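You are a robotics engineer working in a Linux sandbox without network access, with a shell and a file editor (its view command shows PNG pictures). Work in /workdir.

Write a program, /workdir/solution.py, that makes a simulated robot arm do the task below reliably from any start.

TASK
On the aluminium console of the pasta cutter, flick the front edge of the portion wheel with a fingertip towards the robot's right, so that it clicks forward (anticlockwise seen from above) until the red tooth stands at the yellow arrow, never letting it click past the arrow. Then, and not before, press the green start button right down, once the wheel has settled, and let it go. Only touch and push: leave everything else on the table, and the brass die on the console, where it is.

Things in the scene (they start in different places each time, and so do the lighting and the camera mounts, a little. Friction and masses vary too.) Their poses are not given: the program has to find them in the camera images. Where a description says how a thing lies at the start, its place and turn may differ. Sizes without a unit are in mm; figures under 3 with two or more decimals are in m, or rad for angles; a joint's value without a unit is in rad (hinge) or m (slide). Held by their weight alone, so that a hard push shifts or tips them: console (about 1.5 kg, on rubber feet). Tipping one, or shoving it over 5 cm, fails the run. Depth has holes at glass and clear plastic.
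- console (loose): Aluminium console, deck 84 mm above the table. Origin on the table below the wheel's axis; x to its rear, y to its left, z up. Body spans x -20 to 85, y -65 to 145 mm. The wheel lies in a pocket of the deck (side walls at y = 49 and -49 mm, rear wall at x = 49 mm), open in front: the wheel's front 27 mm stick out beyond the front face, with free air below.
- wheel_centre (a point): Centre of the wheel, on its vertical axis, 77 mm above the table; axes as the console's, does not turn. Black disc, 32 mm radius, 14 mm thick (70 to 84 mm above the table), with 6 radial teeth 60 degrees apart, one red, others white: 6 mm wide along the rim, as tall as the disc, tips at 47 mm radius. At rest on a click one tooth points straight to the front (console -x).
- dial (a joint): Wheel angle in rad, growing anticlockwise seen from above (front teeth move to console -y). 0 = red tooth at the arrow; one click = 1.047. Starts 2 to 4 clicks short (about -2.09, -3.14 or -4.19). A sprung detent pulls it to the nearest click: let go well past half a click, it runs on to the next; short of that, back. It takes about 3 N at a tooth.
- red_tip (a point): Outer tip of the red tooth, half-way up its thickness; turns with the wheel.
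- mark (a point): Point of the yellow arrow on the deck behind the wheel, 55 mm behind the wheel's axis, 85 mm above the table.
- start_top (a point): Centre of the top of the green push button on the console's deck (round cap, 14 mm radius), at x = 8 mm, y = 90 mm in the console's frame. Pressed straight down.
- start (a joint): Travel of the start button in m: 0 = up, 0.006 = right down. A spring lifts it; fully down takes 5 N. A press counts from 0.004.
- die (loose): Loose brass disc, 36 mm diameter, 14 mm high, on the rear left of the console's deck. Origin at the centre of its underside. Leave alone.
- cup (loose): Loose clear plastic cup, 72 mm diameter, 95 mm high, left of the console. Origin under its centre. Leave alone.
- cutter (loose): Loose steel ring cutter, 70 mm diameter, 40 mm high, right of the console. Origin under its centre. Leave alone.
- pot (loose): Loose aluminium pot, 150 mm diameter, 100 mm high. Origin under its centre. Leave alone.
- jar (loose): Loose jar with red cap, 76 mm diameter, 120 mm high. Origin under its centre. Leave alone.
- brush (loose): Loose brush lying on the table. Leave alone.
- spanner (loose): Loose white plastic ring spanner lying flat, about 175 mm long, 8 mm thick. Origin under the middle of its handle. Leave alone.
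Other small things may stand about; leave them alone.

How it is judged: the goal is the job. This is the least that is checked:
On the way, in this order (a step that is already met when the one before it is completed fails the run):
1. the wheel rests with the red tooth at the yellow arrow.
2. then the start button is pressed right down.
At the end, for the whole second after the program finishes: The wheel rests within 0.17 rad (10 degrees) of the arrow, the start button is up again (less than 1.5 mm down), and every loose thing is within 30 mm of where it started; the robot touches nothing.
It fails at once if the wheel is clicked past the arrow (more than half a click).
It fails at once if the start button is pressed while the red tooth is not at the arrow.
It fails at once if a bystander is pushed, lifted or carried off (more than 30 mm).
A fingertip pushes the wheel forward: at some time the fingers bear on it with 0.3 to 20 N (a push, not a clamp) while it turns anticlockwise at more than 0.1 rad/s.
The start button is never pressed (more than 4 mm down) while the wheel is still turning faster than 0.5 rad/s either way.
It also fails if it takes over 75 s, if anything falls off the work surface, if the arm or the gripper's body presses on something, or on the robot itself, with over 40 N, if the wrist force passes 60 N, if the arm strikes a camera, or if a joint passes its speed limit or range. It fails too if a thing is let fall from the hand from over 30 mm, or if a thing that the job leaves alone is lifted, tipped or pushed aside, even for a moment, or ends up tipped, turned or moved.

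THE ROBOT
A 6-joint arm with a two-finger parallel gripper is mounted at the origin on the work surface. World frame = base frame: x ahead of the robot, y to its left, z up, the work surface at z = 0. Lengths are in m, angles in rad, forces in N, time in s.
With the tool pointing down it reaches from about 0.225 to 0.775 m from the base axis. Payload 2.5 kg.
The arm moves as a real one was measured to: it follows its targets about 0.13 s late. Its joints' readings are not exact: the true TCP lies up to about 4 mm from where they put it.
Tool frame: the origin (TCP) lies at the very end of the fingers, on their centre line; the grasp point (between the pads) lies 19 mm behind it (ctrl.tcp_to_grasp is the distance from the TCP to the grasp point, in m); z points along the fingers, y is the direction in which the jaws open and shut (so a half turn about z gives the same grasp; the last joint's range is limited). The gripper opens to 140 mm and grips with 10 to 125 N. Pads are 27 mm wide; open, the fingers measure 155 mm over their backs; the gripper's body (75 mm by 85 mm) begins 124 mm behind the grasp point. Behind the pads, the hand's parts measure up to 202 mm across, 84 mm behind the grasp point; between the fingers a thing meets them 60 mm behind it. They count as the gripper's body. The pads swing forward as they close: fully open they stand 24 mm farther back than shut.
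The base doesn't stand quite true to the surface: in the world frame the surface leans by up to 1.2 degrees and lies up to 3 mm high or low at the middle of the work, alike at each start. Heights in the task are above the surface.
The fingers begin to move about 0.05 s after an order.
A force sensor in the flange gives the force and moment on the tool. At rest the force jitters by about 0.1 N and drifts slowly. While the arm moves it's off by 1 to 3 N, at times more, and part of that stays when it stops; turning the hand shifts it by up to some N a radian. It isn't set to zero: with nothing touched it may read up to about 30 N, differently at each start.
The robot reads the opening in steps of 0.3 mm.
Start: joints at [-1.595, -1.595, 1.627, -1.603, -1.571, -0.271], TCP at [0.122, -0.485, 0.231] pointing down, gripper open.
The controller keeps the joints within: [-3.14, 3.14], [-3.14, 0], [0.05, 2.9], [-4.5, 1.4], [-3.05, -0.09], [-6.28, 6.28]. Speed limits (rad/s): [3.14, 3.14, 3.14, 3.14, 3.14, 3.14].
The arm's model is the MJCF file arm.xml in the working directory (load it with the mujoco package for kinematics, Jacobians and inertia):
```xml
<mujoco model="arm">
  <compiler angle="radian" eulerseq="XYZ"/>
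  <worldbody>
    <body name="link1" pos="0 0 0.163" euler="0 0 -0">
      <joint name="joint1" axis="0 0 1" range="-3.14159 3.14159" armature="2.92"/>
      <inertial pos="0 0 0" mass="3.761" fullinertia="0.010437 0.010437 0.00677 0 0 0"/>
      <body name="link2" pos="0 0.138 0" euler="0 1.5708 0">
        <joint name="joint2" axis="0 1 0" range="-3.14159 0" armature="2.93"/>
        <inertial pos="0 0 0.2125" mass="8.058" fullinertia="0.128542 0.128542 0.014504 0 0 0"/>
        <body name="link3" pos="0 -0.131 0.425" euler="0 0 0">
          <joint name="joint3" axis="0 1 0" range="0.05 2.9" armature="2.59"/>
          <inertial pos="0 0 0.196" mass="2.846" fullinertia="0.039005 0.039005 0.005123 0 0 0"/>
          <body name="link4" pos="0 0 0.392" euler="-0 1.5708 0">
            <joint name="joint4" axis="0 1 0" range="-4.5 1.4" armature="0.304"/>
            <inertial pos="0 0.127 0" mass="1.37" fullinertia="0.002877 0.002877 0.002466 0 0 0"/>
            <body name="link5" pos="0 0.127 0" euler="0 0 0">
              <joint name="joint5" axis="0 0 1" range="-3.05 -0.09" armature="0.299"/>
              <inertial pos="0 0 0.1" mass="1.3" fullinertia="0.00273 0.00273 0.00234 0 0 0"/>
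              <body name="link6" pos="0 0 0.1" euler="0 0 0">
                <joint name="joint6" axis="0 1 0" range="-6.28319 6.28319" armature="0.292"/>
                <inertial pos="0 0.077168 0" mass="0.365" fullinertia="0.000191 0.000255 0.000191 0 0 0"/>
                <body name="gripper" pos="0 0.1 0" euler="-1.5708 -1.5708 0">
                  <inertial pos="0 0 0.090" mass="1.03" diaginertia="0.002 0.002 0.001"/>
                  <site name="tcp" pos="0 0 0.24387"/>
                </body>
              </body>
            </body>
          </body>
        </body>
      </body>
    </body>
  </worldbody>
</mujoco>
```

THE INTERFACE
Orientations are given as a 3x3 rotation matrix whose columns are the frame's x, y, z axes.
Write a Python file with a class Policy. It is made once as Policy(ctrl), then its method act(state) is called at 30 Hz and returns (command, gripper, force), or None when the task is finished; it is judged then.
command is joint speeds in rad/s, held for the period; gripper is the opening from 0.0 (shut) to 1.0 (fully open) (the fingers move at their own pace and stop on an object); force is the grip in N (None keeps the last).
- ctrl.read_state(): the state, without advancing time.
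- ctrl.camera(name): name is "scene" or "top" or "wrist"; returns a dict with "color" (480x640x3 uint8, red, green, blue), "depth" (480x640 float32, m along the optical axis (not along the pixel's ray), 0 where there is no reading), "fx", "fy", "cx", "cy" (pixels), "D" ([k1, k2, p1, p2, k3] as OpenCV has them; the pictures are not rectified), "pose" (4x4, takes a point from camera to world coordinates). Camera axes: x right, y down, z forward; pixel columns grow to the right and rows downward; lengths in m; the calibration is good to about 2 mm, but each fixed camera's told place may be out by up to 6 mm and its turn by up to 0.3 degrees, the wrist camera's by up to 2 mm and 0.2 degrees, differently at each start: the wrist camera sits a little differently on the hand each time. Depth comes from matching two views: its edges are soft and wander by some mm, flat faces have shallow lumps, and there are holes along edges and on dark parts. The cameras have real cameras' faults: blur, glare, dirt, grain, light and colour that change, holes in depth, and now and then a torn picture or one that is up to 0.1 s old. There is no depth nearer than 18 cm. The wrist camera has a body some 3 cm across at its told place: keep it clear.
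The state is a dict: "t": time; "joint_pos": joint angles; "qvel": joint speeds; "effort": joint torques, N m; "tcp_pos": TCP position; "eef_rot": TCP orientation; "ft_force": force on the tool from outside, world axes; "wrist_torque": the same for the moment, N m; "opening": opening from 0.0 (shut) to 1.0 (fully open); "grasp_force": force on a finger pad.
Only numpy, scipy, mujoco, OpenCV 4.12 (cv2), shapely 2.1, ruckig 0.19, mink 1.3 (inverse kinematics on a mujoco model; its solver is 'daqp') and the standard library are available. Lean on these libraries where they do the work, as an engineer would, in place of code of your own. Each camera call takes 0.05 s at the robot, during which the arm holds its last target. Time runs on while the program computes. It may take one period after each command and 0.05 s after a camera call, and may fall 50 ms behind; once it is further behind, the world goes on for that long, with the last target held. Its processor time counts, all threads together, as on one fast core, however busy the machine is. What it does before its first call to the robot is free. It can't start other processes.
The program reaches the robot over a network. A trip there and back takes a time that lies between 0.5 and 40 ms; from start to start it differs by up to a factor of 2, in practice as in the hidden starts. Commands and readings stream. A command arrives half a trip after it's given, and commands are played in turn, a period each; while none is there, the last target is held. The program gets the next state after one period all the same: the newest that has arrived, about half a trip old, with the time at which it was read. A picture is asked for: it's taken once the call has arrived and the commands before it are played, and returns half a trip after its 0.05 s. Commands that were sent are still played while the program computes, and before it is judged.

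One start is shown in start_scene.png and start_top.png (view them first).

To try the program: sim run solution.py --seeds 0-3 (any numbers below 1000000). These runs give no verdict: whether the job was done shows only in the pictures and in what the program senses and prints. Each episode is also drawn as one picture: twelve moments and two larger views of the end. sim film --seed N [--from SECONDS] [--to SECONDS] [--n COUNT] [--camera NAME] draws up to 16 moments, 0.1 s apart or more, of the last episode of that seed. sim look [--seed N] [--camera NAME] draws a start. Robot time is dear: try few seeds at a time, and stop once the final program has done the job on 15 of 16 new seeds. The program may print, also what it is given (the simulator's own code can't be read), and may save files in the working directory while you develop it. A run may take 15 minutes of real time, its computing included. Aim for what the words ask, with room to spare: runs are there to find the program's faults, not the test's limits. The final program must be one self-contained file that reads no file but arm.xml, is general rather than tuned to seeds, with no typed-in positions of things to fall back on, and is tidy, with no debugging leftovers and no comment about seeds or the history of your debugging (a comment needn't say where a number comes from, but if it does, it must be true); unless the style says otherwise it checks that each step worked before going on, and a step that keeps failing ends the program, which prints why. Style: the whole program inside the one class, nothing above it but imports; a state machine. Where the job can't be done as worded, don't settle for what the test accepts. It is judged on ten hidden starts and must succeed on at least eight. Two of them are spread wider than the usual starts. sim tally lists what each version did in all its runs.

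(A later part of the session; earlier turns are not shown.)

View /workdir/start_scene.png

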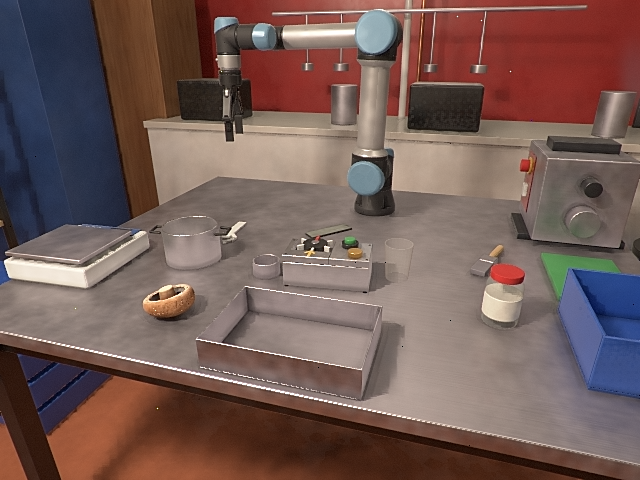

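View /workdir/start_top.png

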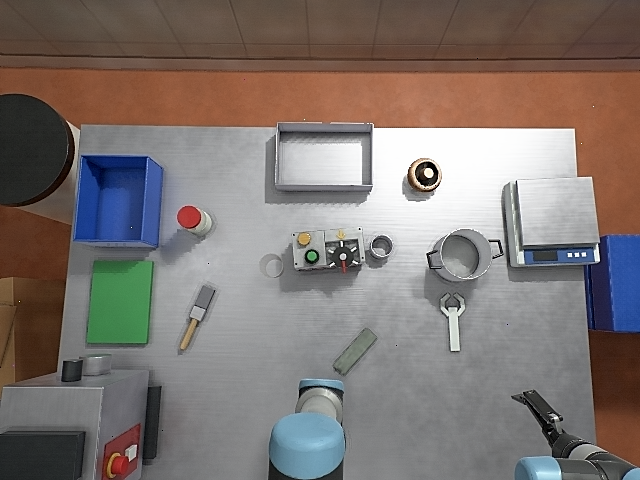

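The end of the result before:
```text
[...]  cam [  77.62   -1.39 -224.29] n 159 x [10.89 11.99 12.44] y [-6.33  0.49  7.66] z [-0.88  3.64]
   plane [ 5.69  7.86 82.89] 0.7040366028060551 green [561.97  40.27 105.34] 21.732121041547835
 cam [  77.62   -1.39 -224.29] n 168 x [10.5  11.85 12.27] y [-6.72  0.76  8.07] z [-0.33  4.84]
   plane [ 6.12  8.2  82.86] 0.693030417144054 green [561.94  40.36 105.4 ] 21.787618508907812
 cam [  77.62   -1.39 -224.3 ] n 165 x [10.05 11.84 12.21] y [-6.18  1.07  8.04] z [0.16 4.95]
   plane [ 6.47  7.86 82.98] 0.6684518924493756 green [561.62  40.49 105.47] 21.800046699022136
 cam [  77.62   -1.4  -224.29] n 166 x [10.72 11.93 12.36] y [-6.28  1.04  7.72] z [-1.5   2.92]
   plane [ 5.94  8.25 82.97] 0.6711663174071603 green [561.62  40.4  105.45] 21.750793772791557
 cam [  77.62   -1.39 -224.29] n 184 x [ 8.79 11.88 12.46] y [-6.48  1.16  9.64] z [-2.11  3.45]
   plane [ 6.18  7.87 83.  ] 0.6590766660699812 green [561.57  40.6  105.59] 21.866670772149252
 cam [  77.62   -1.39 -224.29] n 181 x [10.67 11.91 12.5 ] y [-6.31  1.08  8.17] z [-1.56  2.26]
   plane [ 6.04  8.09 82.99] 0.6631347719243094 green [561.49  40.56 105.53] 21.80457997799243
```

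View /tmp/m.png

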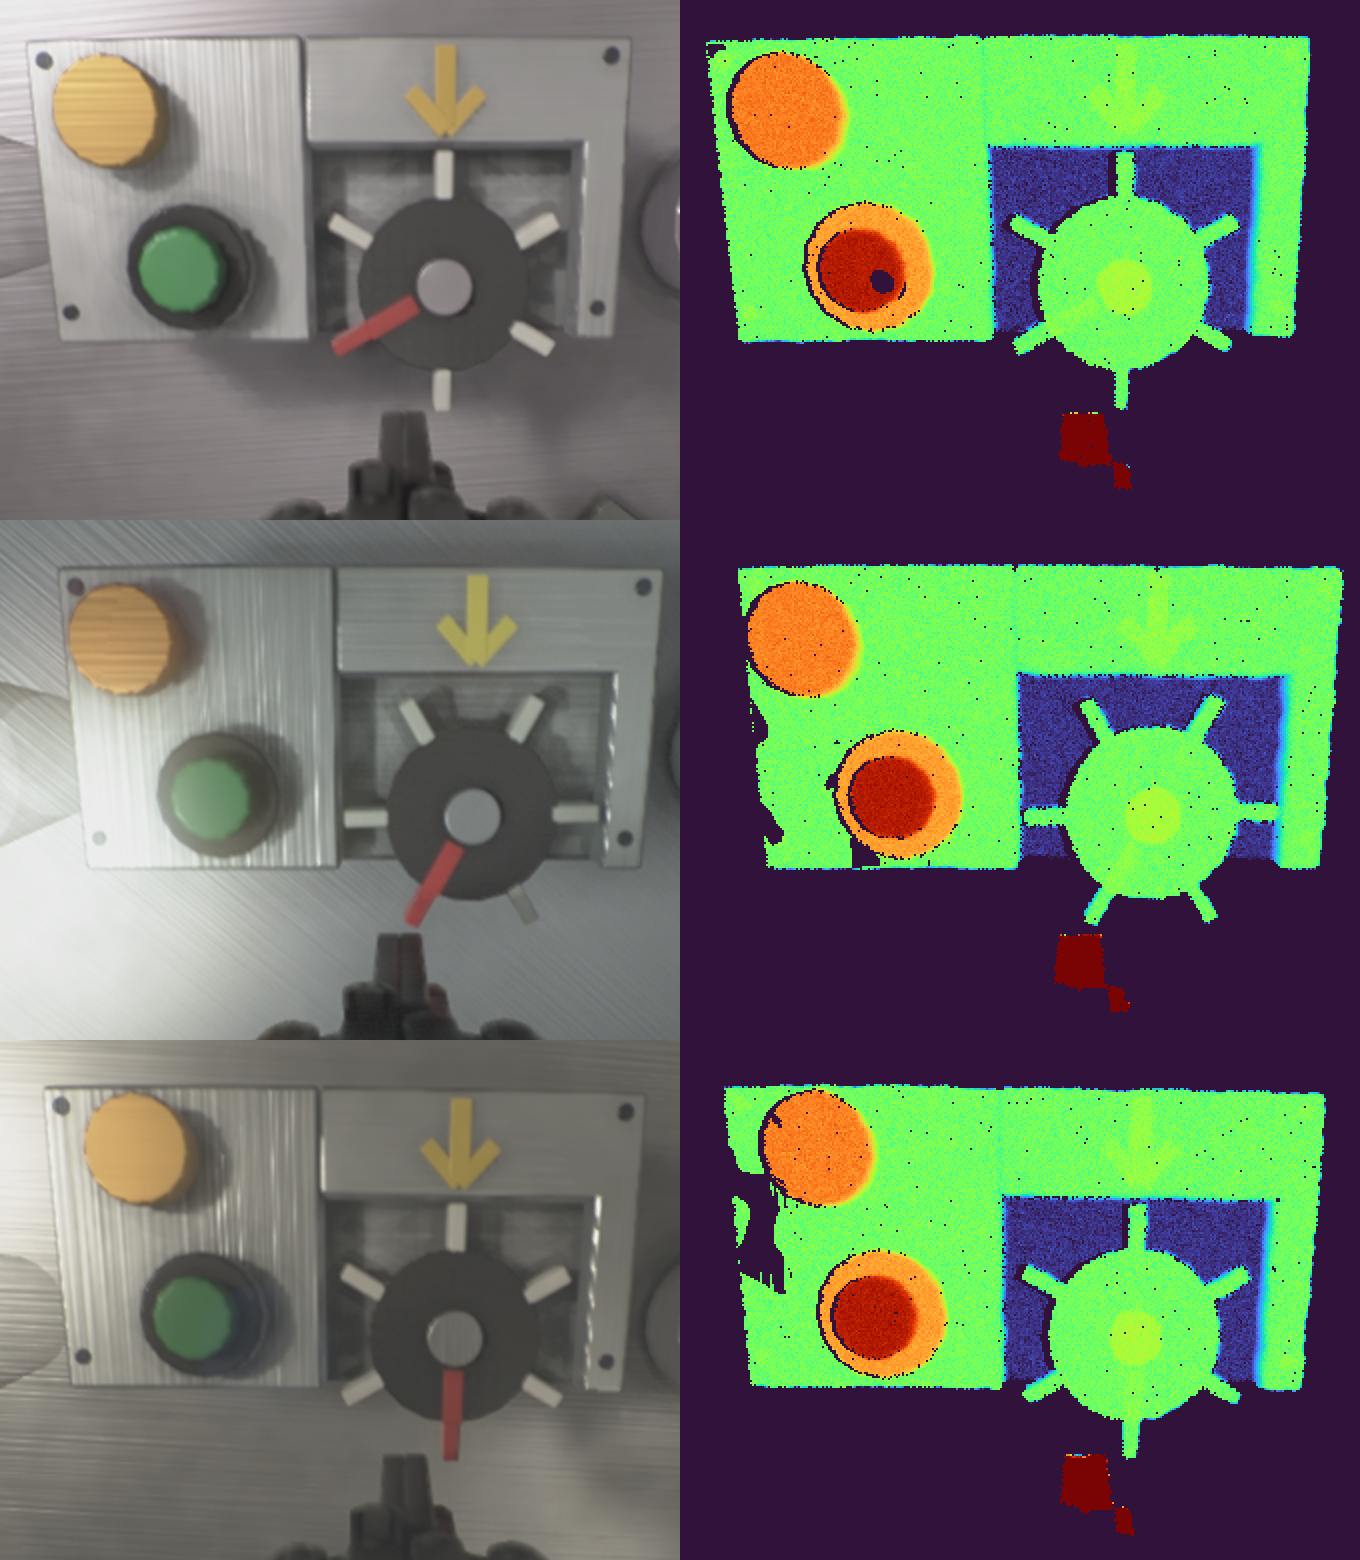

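```bash
cd /workdir; cat > solution.py <<'E'
import cv2
import mink
import mujoco
import numpy as np
import ruckig


class Policy:
    """Clicks the portion wheel round to the arrow, then presses the start button.

    State machine:

        find -> approach -> read -> press -> confirm -> leave
                            |  ^
                            flick

    Each state is a generator that yields one joint-speed command per period and
    returns the name of the next state. A step that keeps failing goes to "leave".

    The hand stays shut and points down, with its camera towards the console's rear.
    The "deck frame" has the console's axes and its origin on the wheel's axis, at
    deck height. A "pose" is the TCP's world (x, y, z, yaw). Units: m, rad, N, s.
    """

    PERIOD = 1 / 30
    GRIP = 20.0
    TRIES = 4

    # Console, in the deck frame
    DECK_HEIGHT = 0.084
    BODY_X = (-0.020, 0.085)
    BODY_Y = (-0.065, 0.145)
    HUB_RADIUS = 0.010
    DISC_RADIUS = 0.032
    TIP_RADIUS = 0.047
    TOOTH_WIDTH = 0.006
    CLICK = np.pi / 3
    ARROW_X = 0.055
    BUTTON_XY = np.array([0.008, 0.090])
    BUTTON_RADIUS = 0.014
    BUTTON_TRAVEL = 0.006

    # Half sizes of the shut fingertips along tool x and tool y
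    FINGER_X = 0.0135
    FINGER_Y = 0.0075

    # Places of the fingertip; all but the transit height are in the deck frame
    TRANSIT_HEIGHT = 0.20
    VIEWPOINTS = ((-0.066, 0.015, 0.040), (-0.066, 0.055, 0.050),
                  (-0.066, -0.025, 0.050), (-0.095, 0.015, 0.075))
    OVER_WHEEL_Z = 0.010
    FLICK_Z = -0.011
    FLICK_END_Y = -0.023      # the tooth is then about three quarters of a click on
    DISC_GAP = 0.0045
    TOOTH_GAP = 0.006

    DIAL_TOLERANCE = np.radians(7)
    BUMP_FORCE = 9.0
    PRESS_FORCE = 8.0

    def __init__(self, ctrl):
        self.ctrl = ctrl
        self.arm = mink.Configuration(mujoco.MjModel.from_xml_path("arm.xml"))
        self.tcp_task = mink.FrameTask("tcp", "site", position_cost=1.0, orientation_cost=0.5)
        self.states = {"find": self.find, "approach": self.approach, "read": self.read,
                       "flick": self.flick, "press": self.press, "confirm": self.confirm,
                       "leave": self.leave}
        self.running = self.find()
        self.sensed = None
        self.pose = None              # last commanded pose
        self.deck = None              # deck frame to world, 4x4
        self.dial = None
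        self.button = None            # centre of the cap's top, deck frame
        self.finger_shift = 0.0       # seen minus nominal fingertip, along tool x
        self.expected_dial = None
        self.viewpoint = 0
        self.failures = {}
        self.rays = {}

    def act(self, state):
        self.sensed = state
        if self.pose is None:
            self.arm.update(state["joint_pos"])
            rotation = state["eef_rot"]
            self.pose = np.r_[state["tcp_pos"], np.arctan2(rotation[1, 0], rotation[0, 0])]
        while self.running is not None:
            try:
                return next(self.running), 0.0, self.GRIP
            except StopIteration as finished:
                self.running = self.states[finished.value]() if finished.value else None
        return None

    # ------------------------------------------------------------------ states

    def find(self):
        """Place the console roughly with the top camera."""
        self.deck = self.locate_console(self.ctrl.camera("top"))
        if self.deck is None:
            yield from self.wait(0.3)
            return self.retry("find", "the top camera does not show the console")
        return "approach"

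    def approach(self):
        """Travel high over the table to above the first viewpoint."""
        above = self.pose_at(self.VIEWPOINTS[0])
        above[2] = self.TRANSIT_HEIGHT
        yield from self.follow([above], speed=0.35)
        return "read"

    def read(self):
        """Measure the resting wheel, check the last flick and choose what comes next."""
        if not (yield from self.observe()):
            return self.give_up("the wrist camera gives no steady view of the console")
        print(f"{self.sensed['t']:.1f} s: wheel at {np.degrees(self.dial):.0f} degrees")
        expected, self.expected_dial = self.expected_dial, None
        if abs(self.dial) < self.DIAL_TOLERANCE:
            return "press"
        if self.dial > 0 or (expected is not None and self.dial < expected - 2.5 * self.CLICK):
            return self.give_up("the red tooth is past the arrow")
        if self.next_click() > 0:
            return self.retry("read", "the wheel hangs just short of the arrow")
        if expected is not None and self.dial < expected - self.DIAL_TOLERANCE:
            return self.retry("flick", "the wheel did not click forward")
        return "flick"

    def flick(self):
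        """Dip in behind the front tooth and sweep it to the right, over the detent."""
        self.expected_dial = self.next_click()
        tooth = self.dial - self.expected_dial + self.CLICK
        radii = np.array([self.DISC_RADIUS + self.DISC_GAP, self.TIP_RADIUS])
        tooth_left = np.max(-radii * np.sin(tooth)) + self.TOOTH_WIDTH / 2
        ys = np.linspace(tooth_left + self.TOOTH_GAP + self.FINGER_Y, self.FLICK_END_Y, 25)
        # Once past the wheel's axis, the finger's trailing corner follows the disc.
        corner_ys = np.minimum(ys + self.FINGER_Y, 0.0)
        xs = -np.sqrt(radii[0] ** 2 - corner_ys ** 2) - self.FINGER_X
        sweep = [self.pose_at((x, y, self.FLICK_Z)) for x, y in zip(xs, ys)]

        yield from self.follow([self.pose_at((xs[0], ys[0], self.OVER_WHEEL_Z))], speed=0.10)
        yield from self.wait(0.25)
        rest = self.sensed["ft_force"]

        def bumped():
            return np.linalg.norm(self.sensed["ft_force"] - rest) > self.BUMP_FORCE

        clear = yield from self.follow(sweep[:1], speed=0.03, stop=bumped)
        if clear:
            clear = yield from self.follow(sweep[1:], speed=0.035, stop=bumped)
        if clear:
            yield from self.wait(0.2)
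        else:
            print("the flick met too much force; backing out")
        x, y, _ = self.to_deck(self.pose[:3])
        yield from self.follow([self.pose_at((x - 0.006, y, self.OVER_WHEEL_Z))], speed=0.08)
        return "read"

    def press(self):
        """Push the button slowly until it bottoms out, and let it go."""
        x, y, top = self.button
        above = self.pose_at((x, y, top + 0.025))
        yield from self.follow([above], speed=0.12)
        yield from self.follow([self.pose_at((x, y, top + 0.005))], speed=0.05)
        yield from self.wait(0.4)
        rest = self.sensed["ft_force"]

        def bottomed():
            return self.sensed["ft_force"][2] - rest[2] > self.PRESS_FORCE

        deepest = self.pose_at((x, y, top - self.BUTTON_TRAVEL - 0.005))
        yield from self.follow([deepest], speed=0.003, stop=bottomed)
        yield from self.wait(0.3)
        force = self.sensed["ft_force"][2] - rest[2]
        travel = top - self.to_deck(self.sensed["tcp_pos"])[2]
        print(f"{self.sensed['t']:.1f} s: button pushed {1000 * travel:.1f} mm with {force:.1f} N")
        yield from self.follow([above], speed=0.05)
        if force > self.PRESS_FORCE - 2.0 and travel > self.BUTTON_TRAVEL / 2:
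            return "confirm"
        return self.retry("read", "the button did not go right down")

    def confirm(self):
        """See that the button is up again and the wheel is still at the arrow."""
        top = self.button[2]
        if not (yield from self.observe()):
            return self.give_up("the button was pressed, but the result cannot be seen")
        if abs(self.dial) > self.DIAL_TOLERANCE:
            return self.give_up("the wheel has left the arrow")
        if self.button[2] < top - 0.0015:
            return self.give_up("the button has stayed down")
        print("done: red tooth at the arrow, button pressed and up again")
        return "leave"

    def leave(self):
        """Rise clear of everything and stop."""
        above = self.pose.copy()
        above[2] = max(above[2], self.TRANSIT_HEIGHT)
        yield from self.follow([above], speed=0.15)
        yield from self.wait(0.3)
        return None

    def retry(self, state, problem):
        """Go on to the given state, unless this problem keeps coming up."""
        self.failures[problem] = self.failures.get(problem, 0) + 1
        if self.failures[problem] >= self.TRIES:
            return self.give_up(problem)
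        print(f"{problem}; trying again")
        return state

    @staticmethod
    def give_up(problem):
        print(f"giving up: {problem}")
        return "leave"

    def next_click(self):
        """Dial angle a flick would lead to; the wheel may be balanced between clicks."""
        return self.CLICK * (np.floor(self.dial / self.CLICK + 0.25) + 1)

    # ------------------------------------------------------------------ motion

    def pose_at(self, point):
        """Pose that puts the fingertip at a point of the deck frame."""
        position = self.deck @ [point[0] - self.finger_shift, point[1], point[2], 1.0]
        return np.r_[position[:3], np.arctan2(self.deck[1, 0], self.deck[0, 0])]

    def to_deck(self, points):
        return (points - self.deck[:3, 3]) @ self.deck[:3, :3]

    def follow(self, poses, speed, stop=None):
        """Move through the poses in straight lines; False if stop() cut the move short."""
        path = np.vstack([self.pose, *poses])
        steps = np.linalg.norm(np.diff(path, axis=0) * [1, 1, 1, 0.2], axis=1)
        along = np.r_[0.0, np.cumsum(steps)]
        request = ruckig.InputParameter(1)
        request.target_position = [along[-1]]
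        request.max_velocity, request.max_acceleration, request.max_jerk = [speed], [0.6], [5.0]
        timing = ruckig.Trajectory(1)
        ruckig.Ruckig(1).calculate(request, timing)
        for t in np.arange(0.0, timing.duration, self.PERIOD) + self.PERIOD:
            if stop is not None and stop():
                return False
            distance = timing.at_time(min(t, timing.duration))[0][0]
            yield self.step_to(np.array([np.interp(distance, along, axis) for axis in path.T]))
        return True

    def step_to(self, pose):
        """Joint speeds that take the arm's target to the pose within one period."""
        rotation = mink.SO3.from_z_radians(pose[3]) @ mink.SO3.from_x_radians(np.pi)
        self.tcp_task.set_target(mink.SE3.from_rotation_and_translation(rotation, pose[:3]))
        before = self.arm.q.copy()
        for _ in range(2):
            speeds = mink.solve_ik(self.arm, [self.tcp_task], self.PERIOD, "daqp", damping=1e-8)
            self.arm.integrate_inplace(speeds, self.PERIOD)
        self.pose = pose
        return (self.arm.q - before) / self.PERIOD

    def wait(self, seconds):
        for _ in range(round(seconds / self.PERIOD)):
            yield np.zeros(6)

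    # ------------------------------------------------------------------ vision

    def observe(self):
        """Measure the console from a viewpoint until two pictures in a row agree.

        Agreement also shows that the wheel has settled. Tries the other viewpoints
        if one is spoiled, and returns False if they all are.
        """
        for _ in self.VIEWPOINTS:
            yield from self.follow([self.pose_at(self.VIEWPOINTS[self.viewpoint])], speed=0.12)
            yield from self.wait(0.25)
            last = None
            for _ in range(4):
                yield from self.wait(0.15)
                picture = self.ctrl.camera("wrist")
                points = self.point_cloud(picture)
                seen = self.measure_console(picture, points)
                if seen is not None and last is not None and self.agree(seen, last):
                    self.deck, self.button, self.dial = seen
                    self.measure_finger(points)
                    return True
                last = seen
            self.viewpoint = (self.viewpoint + 1) % len(self.VIEWPOINTS)
        return False

    @staticmethod
    def agree(first, second):
        (deck_a, button_a, dial_a), (deck_b, button_b, dial_b) = first, second
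        return (np.linalg.norm(deck_a[:3, 3] - deck_b[:3, 3]) < 0.0015
                and np.linalg.norm(button_a - button_b) < 0.0015
                and abs(dial_a - dial_b) < np.radians(2))

    def locate_console(self, picture):
        """Rough deck frame: the deck-high slab of the console's size with a green spot."""
        cell = 0.004
        grid = self.grid((0.15, 0.90), (-0.55, 0.55), cell)
        colour, points = self.sample(picture, self.point_cloud(picture),
                                     self.frame((0, 0, self.DECK_HEIGHT), 0.0), grid)
        off_level = np.abs(points[..., 2] - self.DECK_HEIGHT)
        slab = np.float32(off_level < 0.03) - np.float32(off_level > 0.04)
        green = np.clip(self.greenness(colour) / 15, 0, 1)

        middle = np.array([np.mean(self.BODY_X), np.mean(self.BODY_Y)])
        half = np.array([np.ptp(self.BODY_X), np.ptp(self.BODY_Y)]) / 2
        window = self.grid((-0.14, 0.14), (-0.14, 0.14), cell)
        best_score, best = 0.55, None
        for yaw in np.radians(np.arange(-84, 85, 4)):
            turn = self.frame((0, 0, 0), yaw)[:2, :2]
            local = window @ turn
            outside = np.max(np.abs(local) - half, axis=-1)
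            cap = np.linalg.norm(local + middle - self.BUTTON_XY, axis=-1) < self.BUTTON_RADIUS
            shape = self.contrast(slab, outside < 0, (outside > 0) & (outside < 0.016)) / 2
            score = 0.75 * shape + 0.25 * self.contrast(green, cap)
            peak = np.unravel_index(np.argmax(score), score.shape)
            if score[peak] > best_score:
                best_score = score[peak]
                best = self.frame((*(grid[peak] - turn @ middle), self.DECK_HEIGHT), yaw)
        return best

    def measure_console(self, picture, points):
        """(deck frame, button, dial) from a wrist picture, or None if it is unclear."""
        level = self.fit_deck(picture, points)
        if level is None:
            return None
        centre = self.find_wheel(picture, points, level)
        cap = self.find_button(picture, points, level)
        if centre is None or cap is None:
            return None
        arm = cap[:2] - centre
        if abs(np.linalg.norm(arm) - np.linalg.norm(self.BUTTON_XY)) > 0.003:
            return None
        yaw = np.arctan2(arm[1], arm[0]) - np.arctan2(self.BUTTON_XY[1], self.BUTTON_XY[0])
        deck = level @ self.frame((*centre, 0.0), yaw)
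        dial = self.find_dial(picture, points, deck)
        if dial is None:
            return None
        return deck, np.r_[self.BUTTON_XY, cap[2]], dial

    def fit_deck(self, picture, points):
        """The present deck frame, moved and tilted into the plane the depth shows."""
        _, body = self.sample(picture, points, self.deck, self.grid(self.BODY_X, self.BODY_Y, 0.003))
        body = self.to_deck(body.reshape(-1, 3))
        body = body[np.abs(body[:, 2]) < 0.03]
        if len(body) < 500:
            return None
        design = np.c_[body[:, :2], np.ones(len(body))]
        plane = np.array([0.0, 0.0, np.median(body[:, 2])])
        for band in (0.006, 0.003, 0.0015):
            near = np.abs(body[:, 2] - design @ plane) < band
            plane = np.linalg.lstsq(design[near], body[near, 2], rcond=None)[0]
        if near.sum() < 300:
            return None
        correction = self.frame((0, 0, plane[2]), 0.0)
        correction[:3, :3] = cv2.Rodrigues(np.array([plane[1], -plane[0], 0.0]))[0]
        return self.deck @ correction

    def find_wheel(self, picture, points, level):
        """Wheel centre: a raised disc in the depth, and a light hub on black in colour."""
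        cell = 0.0005
        grid = self.grid((-0.075, 0.075), (-0.075, 0.075), cell)
        colour, seen = self.sample(picture, points, level, grid)
        height = (seen - level[:3, 3]) @ level[:3, 2]
        raised = np.float32(np.abs(height) < 0.006) - np.float32(height < -0.009)
        light = np.log(colour.mean(axis=-1) + 5)
        radius = np.linalg.norm(self.grid((-0.04, 0.04), (-0.04, 0.04), cell), axis=-1)
        rim, hub = radius - self.DISC_RADIUS, radius - self.HUB_RADIUS
        disc_score = self.contrast(raised, (rim < 0) & (rim > -0.008), (rim > 0) & (rim < 0.008))
        hub_score = self.contrast(light, hub < 0, (hub > 0) & (hub < 0.008))
        score = (disc_score + hub_score) * (np.linalg.norm(grid, axis=-1) < 0.03)
        peak = np.unravel_index(np.argmax(score), score.shape)
        return grid[peak] if score[peak] > 1.0 else None

    def find_button(self, picture, points, level):
        """Centre of the green cap's top, in the given frame."""
        window = self.grid((-0.045, 0.045), (-0.045, 0.045), 0.0005)
        grid = window + self.BUTTON_XY
        colour, seen = self.sample(picture, points, level, grid)
        height = (seen - level[:3, 3]) @ level[:3, 2]
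        green = self.greenness(colour)
        on_cap = (green > max(0.6 * np.percentile(green, 98), 4)) & (height > 0.005)
        if on_cap.sum() < 200:
            return None
        top = np.median(height[on_cap])
        colour, _ = self.sample(picture, points, level @ self.frame((0, 0, top), 0.0), grid)
        rim = np.linalg.norm(window[50:-50, 50:-50], axis=-1) - self.BUTTON_RADIUS
        score = self.contrast(self.greenness(colour), rim < 0, (rim > 0) & (rim < 0.006))
        peak = np.unravel_index(np.argmax(score), score.shape)
        return np.r_[grid[peak], top] if score[peak] > 4 else None

    def find_dial(self, picture, points, deck):
        """Angle of the red tooth from the yellow arrow, within -5.5 to 0.5 clicks."""
        angles = np.radians(np.arange(-330, 30, 0.5))
        directions = np.c_[np.cos(angles), np.sin(angles)]

        def bearing(tint, inner, outer):
            rings = directions[:, None] * np.linspace(inner, outer, 20)[:, None]
            profile = tint(self.sample(picture, points, deck, rings)[0]).mean(axis=1)
            return profile - np.median(profile)

        def peak(profile):
            bump = np.clip(profile - 0.6 * profile.max(), 0, None)
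            mean = bump @ directions / max(bump.sum(), 1e-9)
            if profile.max() < 6 or np.linalg.norm(mean) < 0.97:
                return None
            return np.arctan2(mean[1], mean[0])

        red = peak(bearing(self.redness, self.HUB_RADIUS + 0.004, self.TIP_RADIUS - 0.003))
        yellow = bearing(self.yellowness, self.ARROW_X + 0.002, self.ARROW_X + 0.025)
        arrow = peak(yellow * (np.abs(angles) < np.radians(25)))
        if red is None or arrow is None or abs(arrow) > np.radians(4):
            return None
        return (red - arrow - self.CLICK / 2) % (2 * np.pi) - 2 * np.pi + self.CLICK / 2

    def measure_finger(self, points):
        """See the fingertip's near face, which cancels the camera mount's error."""
        local = (points[200:320, 280:360] - self.sensed["tcp_pos"]) @ self.sensed["eef_rot"]
        offsets = local - [self.FINGER_X, 0.0, -0.015]
        face = np.all(np.abs(offsets) < [0.004, self.FINGER_Y, 0.011], axis=-1)
        if face.sum() >= 40:
            self.finger_shift = np.median(offsets[face, 0])

    @staticmethod
    def greenness(colour):
        return colour[..., 1] - (colour[..., 0] + colour[..., 2]) / 2

    @staticmethod
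    def redness(colour):
        return colour[..., 0] - colour[..., 1]

    @staticmethod
    def yellowness(colour):
        return (colour[..., 0] + colour[..., 1]) / 2 - colour[..., 2]

    @staticmethod
    def contrast(image, inside, outside=None):
        """At each place, the image's mean under one mask minus its mean under the other."""
        kernel = inside / inside.sum()
        if outside is not None:
            kernel = kernel - outside / outside.sum()
        return cv2.filter2D(np.float32(image), -1, np.float32(kernel), borderType=cv2.BORDER_REPLICATE)

    @staticmethod
    def frame(origin, yaw):
        return mink.SE3.from_rotation_and_translation(
            mink.SO3.from_z_radians(yaw), np.array(origin, dtype=float)).as_matrix()

    @staticmethod
    def grid(x_range, y_range, cell):
        axes = [np.arange(low, high + cell / 2, cell) for low, high in (x_range, y_range)]
        return np.stack(np.meshgrid(*axes, indexing="ij"), axis=-1)

    @staticmethod
    def lens(picture):
        matrix = np.array([[picture["fx"], 0, picture["cx"]],
                           [0, picture["fy"], picture["cy"]], [0, 0, 1]])
        return matrix, np.asarray(picture["D"], dtype=float)

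    def point_cloud(self, picture):
        """World point of every pixel; NaN where there is no depth."""
        depth, pose = picture["depth"], np.float32(picture["pose"])
        if picture["fx"] not in self.rays:
            pixels = np.float32(np.indices(depth.shape)[::-1].reshape(2, -1).T)
            rays = cv2.undistortPoints(pixels[:, None], *self.lens(picture))
            self.rays[picture["fx"]] = cv2.convertPointsToHomogeneous(rays).reshape(*depth.shape, 3)
        depth = np.where(depth > 0, depth, np.float32("nan"))
        return cv2.transform(self.rays[picture["fx"]] * depth[..., None], pose[:3])

    def sample(self, picture, points, frame, grid):
        """Colours and world points that the picture shows at grid places of a frame's xy plane."""
        to_camera = np.linalg.inv(picture["pose"]) @ frame
        places = grid @ to_camera[:3, :2].T + to_camera[:3, 3]
        x, y = places[..., 0] / places[..., 2], places[..., 1] / places[..., 2]
        k1, k2, p1, p2, k3 = picture["D"]
        r2 = x * x + y * y
        radial = 1 + r2 * (k1 + r2 * (k2 + r2 * k3))
        u = picture["cx"] + picture["fx"] * (x * radial + 2 * p1 * x * y + p2 * (r2 + 2 * x * x))
        v = picture["cy"] + picture["fy"] * (y * radial + 2 * p2 * x * y + p1 * (r2 + 2 * y * y))
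        u, v = np.float32(u), np.float32(v)
        return (np.float32(cv2.remap(picture["color"], u, v, cv2.INTER_LINEAR)),
                cv2.remap(points, u, v, cv2.INTER_NEAREST, borderValue=(np.nan,) * 3))
E
cat > dev/off.py <<'E'
import sys,pickle,glob,time,numpy as np
sys.path.insert(0,'.');from solution import Policy
np.set_printoptions(precision=2,suppress=True,linewidth=150)
for f in sorted(glob.glob('data/p_*')):
    d=pickle.load(open(f,'rb'));p=Policy(None);t=time.process_time();p.deck=D=p.locate_console(d['top'])
    print(f,D[:3,3]*1e3,np.degrees(np.arctan2(D[1,0],D[0,0])),time.process_time()-t)
    for c,st in d['w']:
        t=time.process_time();P=p.point_cloud(c);r=p.measure_console(c,P);p.sensed=st;p.measure_finger(P)
        if r is None: print(None);continue
        D=r[0];print('  ',D[:3,3]*1e3,'%.2f'%np.degrees(np.arctan2(D[1,0],D[0,0])),r[1]*1e3,'%.1f %.2f t%.3f'%(np.degrees(r[2]),p.finger_shift*1e3,time.process_time()-t))
E
python dev/off.py
```

```text
data/p_1799220981637.pkl [450.79 -51.64  84.  ] -4.0 0.7973319320000003
   [453.63 -46.82  83.63] -3.37 [ 8.   90.   21.69] -239.7 0.08 t0.173
   [453.13 -46.79  83.65] -3.69 [ 8.   90.   21.56] -240.4 0.22 t0.112
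   [453.13 -46.79  83.73] -3.71 [ 8.   90.   21.69] -239.9 0.04 t0.104
   [453.13 -46.79  83.72] -3.71 [ 8.   90.   21.74] -239.9 0.17 t0.115
   [453.13 -46.79  83.78] -3.71 [ 8.   90.   21.66] -239.8 0.15 t0.102
   [453.13 -46.79  83.79] -3.71 [ 8.   90.   21.61] -239.8 0.13 t0.110
data/p_1799220982237.pkl [462.82 134.47  84.  ] 40.0 0.5421659829999999
   [468.14 130.45  84.44] 40.29 [ 8.   90.   21.68] -208.9 -0.70 t0.118
   [467.82 130.84  84.4 ] 40.29 [ 8.   90.   21.58] -207.8 -0.70 t0.071
   [468.14 130.45  84.46] 40.29 [ 8.   90.   21.63] -208.9 -0.86 t0.075
   [467.82 130.84  84.49] 40.26 [ 8.   90.   21.66] -207.8 -0.82 t0.088
   [467.44 130.51  84.39] 39.94 [ 8.  90.  21.7] -208.3 -0.74 t0.085
   [467.76 130.13  84.45] 39.97 [ 8.   90.   21.71] -209.5 -0.67 t0.094
data/p_1799220982983.pkl [553.5 -46.   84. ] 0.0 0.6300509730000003
   [557.   -49.5   82.93] 1.90 [ 8.  90.  21.7] -180.1 -1.44 t0.147
   [557.   -49.5   82.91] 1.90 [ 8.   90.   21.77] -180.1 -1.56 t0.078
   [556.5 -49.5  82.9] 1.88 [ 8.   90.   21.81] -180.2 -1.53 t0.059
   [556.5  -49.5   82.87] 1.88 [ 8.   90.   21.73] -180.2 -1.50 t0.059
   [556.5  -49.    82.97] 1.86 [ 8.  90.  21.9] -179.1 -1.58 t0.059
   [556.5  -49.5   82.96] 1.90 [ 8.   90.   21.81] -180.4 -1.56 t0.088
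```

```bash
cd /workdir; cat > dev/wrap.txt <<'E'

import pickle, time
Base = Policy
class Policy(Base):
    def __init__(s, ctrl):
        super().__init__(ctrl); s.log=[]; s.pics=[]
    def act(s, st):
        r = super().act(st)
        s.log.append((st['t'], s.running.__name__ if s.running else '', s.to_deck(st['tcp_pos']) if s.deck is not None else np.zeros(3), st['ft_force']@(s.deck[:3,:3] if s.deck is not None else np.eye(3)), st['opening']))
        if r is None: pickle.dump((s.log,s.pics), open('data/r_%d.pkl'%(time.time()*1000),'wb'))
        return r
    def measure_console(s,pic,pts):
        r=super().measure_console(pic,pts)
        if r is None: print('unclear'); s.pics.append(('bad',pic,s.deck))
        return r
    def observe(s):
        r = yield from super().observe()
        print('   deck',np.round(s.deck[:3,3]*1e3,1),'yaw %.1f shift %.1f'%(np.degrees(np.arctan2(s.deck[1,0],s.deck[0,0])),s.finger_shift*1e3)); return r
    def follow(s,poses,speed,stop=None):
        r = yield from super().follow(poses,speed,stop)
        if stop is not None and stop.__name__=='bottomed':
            yield from s.wait(.2)
            pic=s.ctrl.camera('wrist'); s.pics.append(('press',pic,s.deck))
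            P=s.to_deck(s.point_cloud(pic)); m=(s.greenness(np.float32(pic['color']))>12)&(np.linalg.norm(P[...,:2]-s.BUTTON_XY,axis=-1)<.013)
            print('   cap seen down by %.1f mm'%(1e3*(s.button[2]-np.median(P[m][:,2]))),m.sum())
        return r
E
cat solution.py dev/wrap.txt > dev/logged.py; sim run dev/logged.py --seeds 1,3 || sim run dev/logged.py --seeds 1; python -c "import matplotlib"
```

```text
seed 1: ran (37.62 s, 0.13 s of it while the program computed)
  peaks (forces smoothed over 0.04 s; joint_speed as a share of its limit): {'wrist_N': 12.9, 'joint_speed': 0.31}
  printed:
       deck [468.1 130.5  84.5] yaw 40.3 shift -0.7
    4.7 s: wheel at -209 degrees
       deck [467.8 130.8  84.4] yaw 40.2 shift -0.8
    9.5 s: wheel at -179 degrees
       deck [467.8 130.8  84.5] yaw 40.2 shift -0.8
    14.7 s: wheel at -120 degrees
       deck [467.8 130.8  84.5] yaw 40.4 shift -0.7
    20.0 s: wheel at -60 degrees
       deck [467.8 130.8  84.4] yaw 40.4 shift -0.8
    25.2 s: wheel at -0 degrees
       cap seen down by 6.5 mm 104
    32.4 s: button pushed 7.3 mm with 11.8 N
       deck [467.8 130.1  84.5] yaw 40.0 shift -0.8
    done: red tooth at the arrow, button pressed and up again
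seed 3: ran (37.81 s, 0.12 s of it while the program computed)
  peaks (forces smoothed over 0.04 s; joint_speed as a share of its limit): {'wrist_N': 13.67, 'joint_speed': 0.3}
  printed:
       deck [453.1 -46.8  83.8] yaw -3.4 shift 0.3
    4.1 s: wheel at -240 degrees
       deck [453.1 -46.8  83.7] yaw -3.4 shift 0.1
    9.4 s: wheel at -180 degrees
       deck [453.1 -46.8  83.8] yaw -3.5 shift -0.0
    14.7 s: wheel at -120 degrees
       deck [453.1 -46.8  83.7] yaw -3.5 shift 0.0
    19.9 s: wheel at -60 degrees
       deck [453.1 -46.8  83.7] yaw -3.5 shift 0.1
    25.2 s: wheel at 0 degrees
       cap seen down by 7.2 mm 47
    32.5 s: button pushed 7.8 mm with 13.0 N
       deck [453.1 -46.8  83.7] yaw -3.6 shift 0.2
    done: red tooth at the arrow, button pressed and up again
seed 1 drawn, picture: /workdir/pics/film_6_1.png
seed 3 drawn, picture: /workdir/pics/film_6_3.png
2 run
Traceback (most recent call last):
  File "<string>", line 1, in <module>
    import matplotlib
ModuleNotFoundError: No module named 'matplotlib'
```

```bash
cd /workdir; cat > dev/lg.py <<'E'
import pickle,glob,numpy as np
np.set_printoptions(precision=1,suppress=True,floatmode='fixed')
log,_=pickle.load(open(sorted(glob.glob('data/r_*'))[-1],'rb'))
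f0=None
for i,(t,n,p,f,o) in enumerate(log):
    if 10<t<13.5 or 28<t<33.3:
        if f0 is None: f0=f
        if i%(2 if t<14 else 3)==0: print('%.2f'%t,n,p*1e3,f-f0,'%.3f'%o)
    else: f0=None
E
python dev/lg.py; sim film --seed 3 --from 11 --to 13.5 --n 12 --camera wrist
```

View /workdir/pics/film_6_1.png

```text
10.04 flick [-54.4  15.4  19.9] [ 0.3 -0.9  0.2] -0.000
10.11 flick [-52.0  15.6  15.3] [-0.0  0.1  0.2] -0.000
10.18 flick [-50.5  15.9  12.2] [0.3 0.1 0.0] -0.000
10.24 flick [-49.8  15.9  10.8] [-0.0 -0.2  0.1] -0.000
10.31 flick [-49.4  15.9  10.2] [-0.2 -0.2 -0.3] -0.000
10.38 flick [-49.3  15.9  10.1] [-0.1 -0.0 -0.1] -0.000
10.44 flick [-49.3  15.9  10.0] [-0.1 -0.3  0.3] -0.000
10.51 flick [-49.2  15.9  10.0] [-0.1 -0.2  0.1] -0.000
10.57 flick [-49.2  15.9   9.9] [-0.4 -0.0  0.1] -0.000
10.64 flick [-49.2  15.8   9.2] [-0.4 -0.5  0.0] -0.000
10.71 flick [-49.2  15.8   7.8] [-0.3 -0.2  0.4] -0.000
10.78 flick [-49.2  15.9   6.0] [-0.3  0.4 -0.1] -0.000
10.84 flick [-49.2  15.9   4.0] [-0.2  0.5  0.3] -0.000
10.91 flick [-49.2  15.9   2.0] [ 0.3 -0.0  0.3] -0.000
10.97 flick [-49.2  15.9   0.0] [ 0.1 -0.2  0.6] -0.000
11.04 flick [-49.2  15.9  -2.0] [-0.7  0.0  0.3] -0.000
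11.11 flick [-49.2  15.9  -4.0] [-0.2  0.3  0.2] -0.000
11.18 flick [-49.2  15.9  -5.9] [-0.4  0.0  0.2] -0.000
11.24 flick [-49.2  15.9  -7.9] [-0.1  0.5 -0.1] -0.000
11.31 flick [-49.3  15.9  -9.6] [-0.2  0.4 -0.3] -0.000
11.38 flick [-49.3  15.9 -10.5] [ 0.2 -0.3 -0.0] -0.000
11.44 flick [-49.3  15.7 -10.8] [-0.4 -0.3 -0.2] -0.000
11.51 flick [-49.3  15.0 -10.9] [-0.2 -0.2 -0.4] -0.000
11.57 flick [-49.2  13.4 -11.0] [-0.3  0.2 -0.2] -0.000
11.64 flick [-49.2  11.4 -11.0] [-0.5 -0.1 -0.2] -0.000
11.71 flick [-49.2   9.1 -11.0] [-0.6 -0.1 -0.6] -0.000
11.78 flick [-49.3   7.1 -11.1] [-0.8  4.0  1.2] -0.000
11.84 flick [-49.3   4.9 -11.1] [-1.7  3.3  2.3] -0.000
11.91 flick [-49.2   2.5 -11.1] [-0.4  3.5  1.6] -0.000
11.97 flick [-49.1   0.2 -11.0] [0.4 2.3 0.8] -0.000
12.04 flick [-49.0  -2.2 -11.0] [ 1.7  2.3 -0.1] -0.000
12.11 flick [-49.1  -4.5 -11.0] [ 0.8  2.4 -0.8] -0.000
12.18 flick [-49.1  -6.9 -11.1] [ 0.3  2.5 -0.2] -0.000
12.24 flick [-49.0  -9.3 -11.0] [0.3 2.0 0.3] -0.000
12.31 flick [-48.9 -11.6 -11.0] [ 0.3  1.2 -0.2] -0.000
12.38 flick [-48.5 -14.0 -11.0] [-0.6  0.7 -0.5] -0.000
12.44 flick [-48.0 -16.3 -11.0] [-0.4  0.1  0.3] -0.000
12.51 flick [-47.4 -18.6 -11.0] [-0.5  0.8  1.0] -0.000
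12.57 flick [-46.7 -20.7 -11.0] [0.0 0.3 0.5] -0.000
12.64 flick [-46.2 -22.1 -11.0] [-0.2  0.3  0.2] -0.000
12.71 flick [-45.9 -22.7 -11.0] [-0.3  0.3  0.6] -0.000
12.78 flick [-45.8 -22.9 -11.0] [-0.3  0.6  0.1] -0.000
12.84 flick [-45.8 -23.0 -11.0] [-0.1  0.6 -0.1] -0.000
12.91 flick [-45.8 -23.0 -11.0] [-0.2  0.6 -0.2] -0.000
12.97 flick [-45.9 -22.9 -10.6] [-0.0  0.2 -0.2] -0.000
13.04 flick [-46.4 -22.9  -9.2] [-0.3  0.5 -0.1] -0.000
13.11 flick [-47.2 -22.9  -6.0] [ 0.4  1.0 -0.3] -0.000
13.18 flick [-48.2 -22.9  -1.6] [ 0.3  0.8 -0.0] -0.000
13.24 flick [-49.2 -23.0   3.0] [ 0.6 -0.2 -0.0] -0.000
13.31 flick [-50.1 -23.1   6.7] [0.7 0.1 0.0] -0.000
13.38 read [-50.6 -23.1   8.8] [0.2 0.3 0.2] -0.000
13.44 read [-50.8 -23.1   9.6] [-0.6 -0.1 -0.3] -0.000
28.02 press [ 8.8 90.0 25.7] [0.0 0.0 0.0] -0.000
28.12 press [ 8.8 90.0 25.4] [ 0.2 -0.2  0.1] -0.000
28.22 press [ 8.8 90.0 25.1] [ 0.4  0.1 -0.2] -0.000
28.32 press [ 8.8 90.0 24.8] [ 0.2 -0.6 -0.1] -0.000
28.42 press [ 8.8 90.0 24.5] [ 0.1 -0.4 -0.2] -0.000
28.52 press [ 8.8 90.0 24.2] [-0.0 -0.7  0.2] -0.000
28.62 press [ 8.8 90.0 23.9] [ 0.1 -0.3 -0.2] -0.000
28.72 press [ 8.8 90.0 23.6] [-0.1 -0.4  0.0] -0.000
28.82 press [ 8.8 90.0 23.3] [ 0.1 -0.3 -0.2] -0.000
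28.92 press [ 8.8 90.0 23.0] [-0.0 -0.3 -0.3] -0.000
29.02 press [ 8.8 90.0 22.7] [ 0.2 -0.4 -0.3] -0.000
29.12 press [ 8.8 90.0 22.4] [ 0.4 -0.2 -0.4] -0.000
29.22 press [ 8.8 90.0 22.1] [ 0.2  0.0 -0.3] -0.000
29.32 press [ 8.8 90.0 21.8] [ 0.2 -0.3 -0.3] -0.000
29.42 press [ 8.8 90.0 21.5] [ 0.3  0.1 -0.2] -0.000
29.52 press [ 8.8 90.0 21.2] [ 0.2 -0.1 -0.2] -0.000
29.62 press [ 8.8 90.0 20.9] [ 0.1 -0.2 -0.2] -0.000
29.72 press [ 8.8 90.0 20.6] [-0.2  0.1  1.4] -0.000
29.82 press [ 8.8 90.0 20.4] [-0.5  0.2  1.2] -0.000
29.92 press [ 8.8 90.0 20.1] [-0.7 -0.1  1.8] -0.000
30.02 press [ 8.8 90.0 19.8] [-0.7  0.3  1.4] -0.000
30.12 press [ 8.8 90.0 19.5] [-0.8  0.4  2.0] -0.000
30.22 press [ 8.8 90.0 19.2] [-0.8  0.5  2.2] -0.000
30.32 press [ 8.8 90.0 18.9] [-0.9  0.6  2.4] 0.000
30.42 press [ 8.8 90.0 18.6] [-0.6  0.5  2.2] 0.000
30.52 press [ 8.8 90.0 18.3] [-0.9  0.4  2.4] 0.000
30.62 press [ 8.8 90.0 18.0] [-0.9  0.5  3.1] 0.000
30.72 press [ 8.8 90.0 17.7] [-0.6  0.8  3.0] 0.000
30.82 press [ 8.8 90.0 17.4] [-1.1  0.6  3.0] 0.000
30.92 press [ 8.8 90.0 17.1] [-1.0  0.3  3.3] 0.000
31.02 press [ 8.8 90.0 16.8] [-1.2  0.7  3.4] 0.000
31.12 press [ 8.8 90.0 16.6] [-1.3  0.7  3.5] 0.000
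31.22 press [ 8.8 90.0 16.3] [-1.3  0.9  4.1] 0.000
31.32 press [ 8.8 90.0 16.0] [-1.3  0.9  4.2] 0.000
31.42 press [ 8.8 90.0 15.7] [-1.4  0.6  4.4] 0.000
31.52 press [ 8.8 90.0 15.4] [-1.7  0.6  4.8] 0.000
31.62 press [ 8.8 90.0 15.1] [-1.8  1.0  4.3] 0.000
31.72 press [ 8.8 90.0 14.8] [-2.2  0.9  4.6] 0.000
31.82 press [ 8.8 90.0 14.6] [-3.2  1.7  8.3] 0.000
31.92 press [ 8.9 89.9 14.5] [-4.2  2.4 11.2] 0.000
32.02 press [ 8.9 89.9 14.5] [-4.5  2.6 11.6] 0.000
32.18 press [ 8.9 89.9 14.5] [-4.6  2.5 11.8] 0.000
32.28 press [ 8.9 89.9 14.5] [-4.6  2.6 11.6] 0.000
32.38 press [ 8.9 89.9 14.5] [-4.7  2.5 11.7] 0.000
32.48 press [ 8.9 89.9 14.5] [-4.5  2.4 10.9] 0.000
32.58 press [ 8.8 90.0 15.1] [-1.8  0.9  3.8] 0.000
32.68 press [ 8.7 90.0 18.3] [-1.3  0.4  2.1] 0.000
32.78 press [ 8.8 90.0 22.8] [-0.1  0.5 -0.1] 0.000
32.88 press [ 8.8 90.0 27.7] [0.3 0.2 0.2] 0.000
32.98 press [ 8.8 90.0 32.7] [-0.2  0.3  0.4] 0.000
33.08 press [ 8.8 90.0 37.7] [-0.8 -0.1 -0.3] 0.000
33.18 press [ 8.8 90.0 42.5] [-0.0 -0.3  0.4] 0.000
33.28 confirm [ 8.9 89.9 45.6] [ 0.2 -0.6  0.1] 0.000
picture: /workdir/pics/part_0_3.png
```

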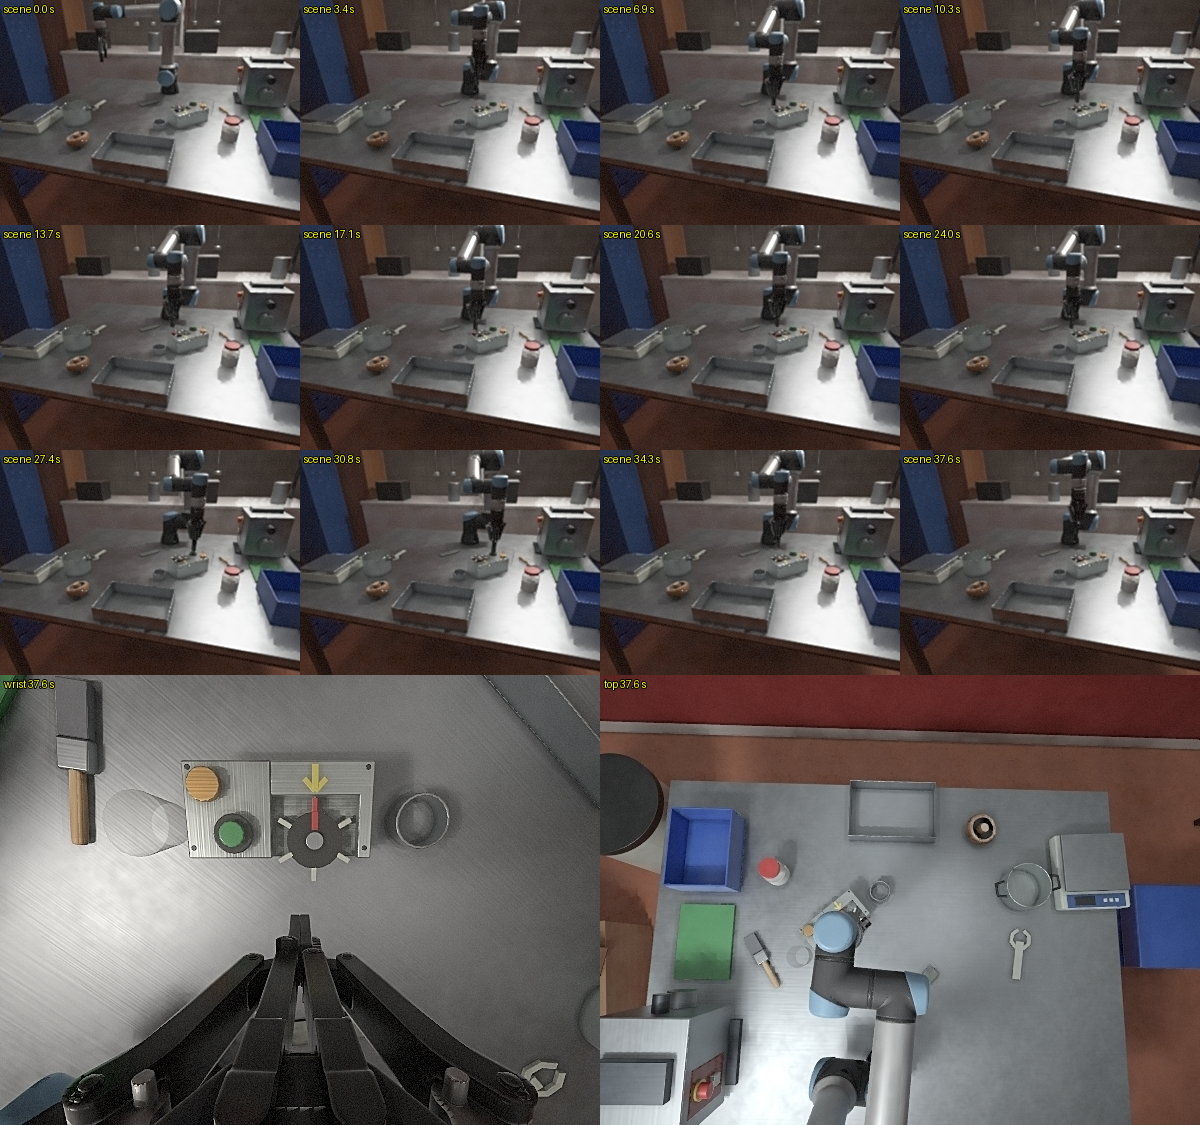

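View /workdir/pics/part_0_3.png

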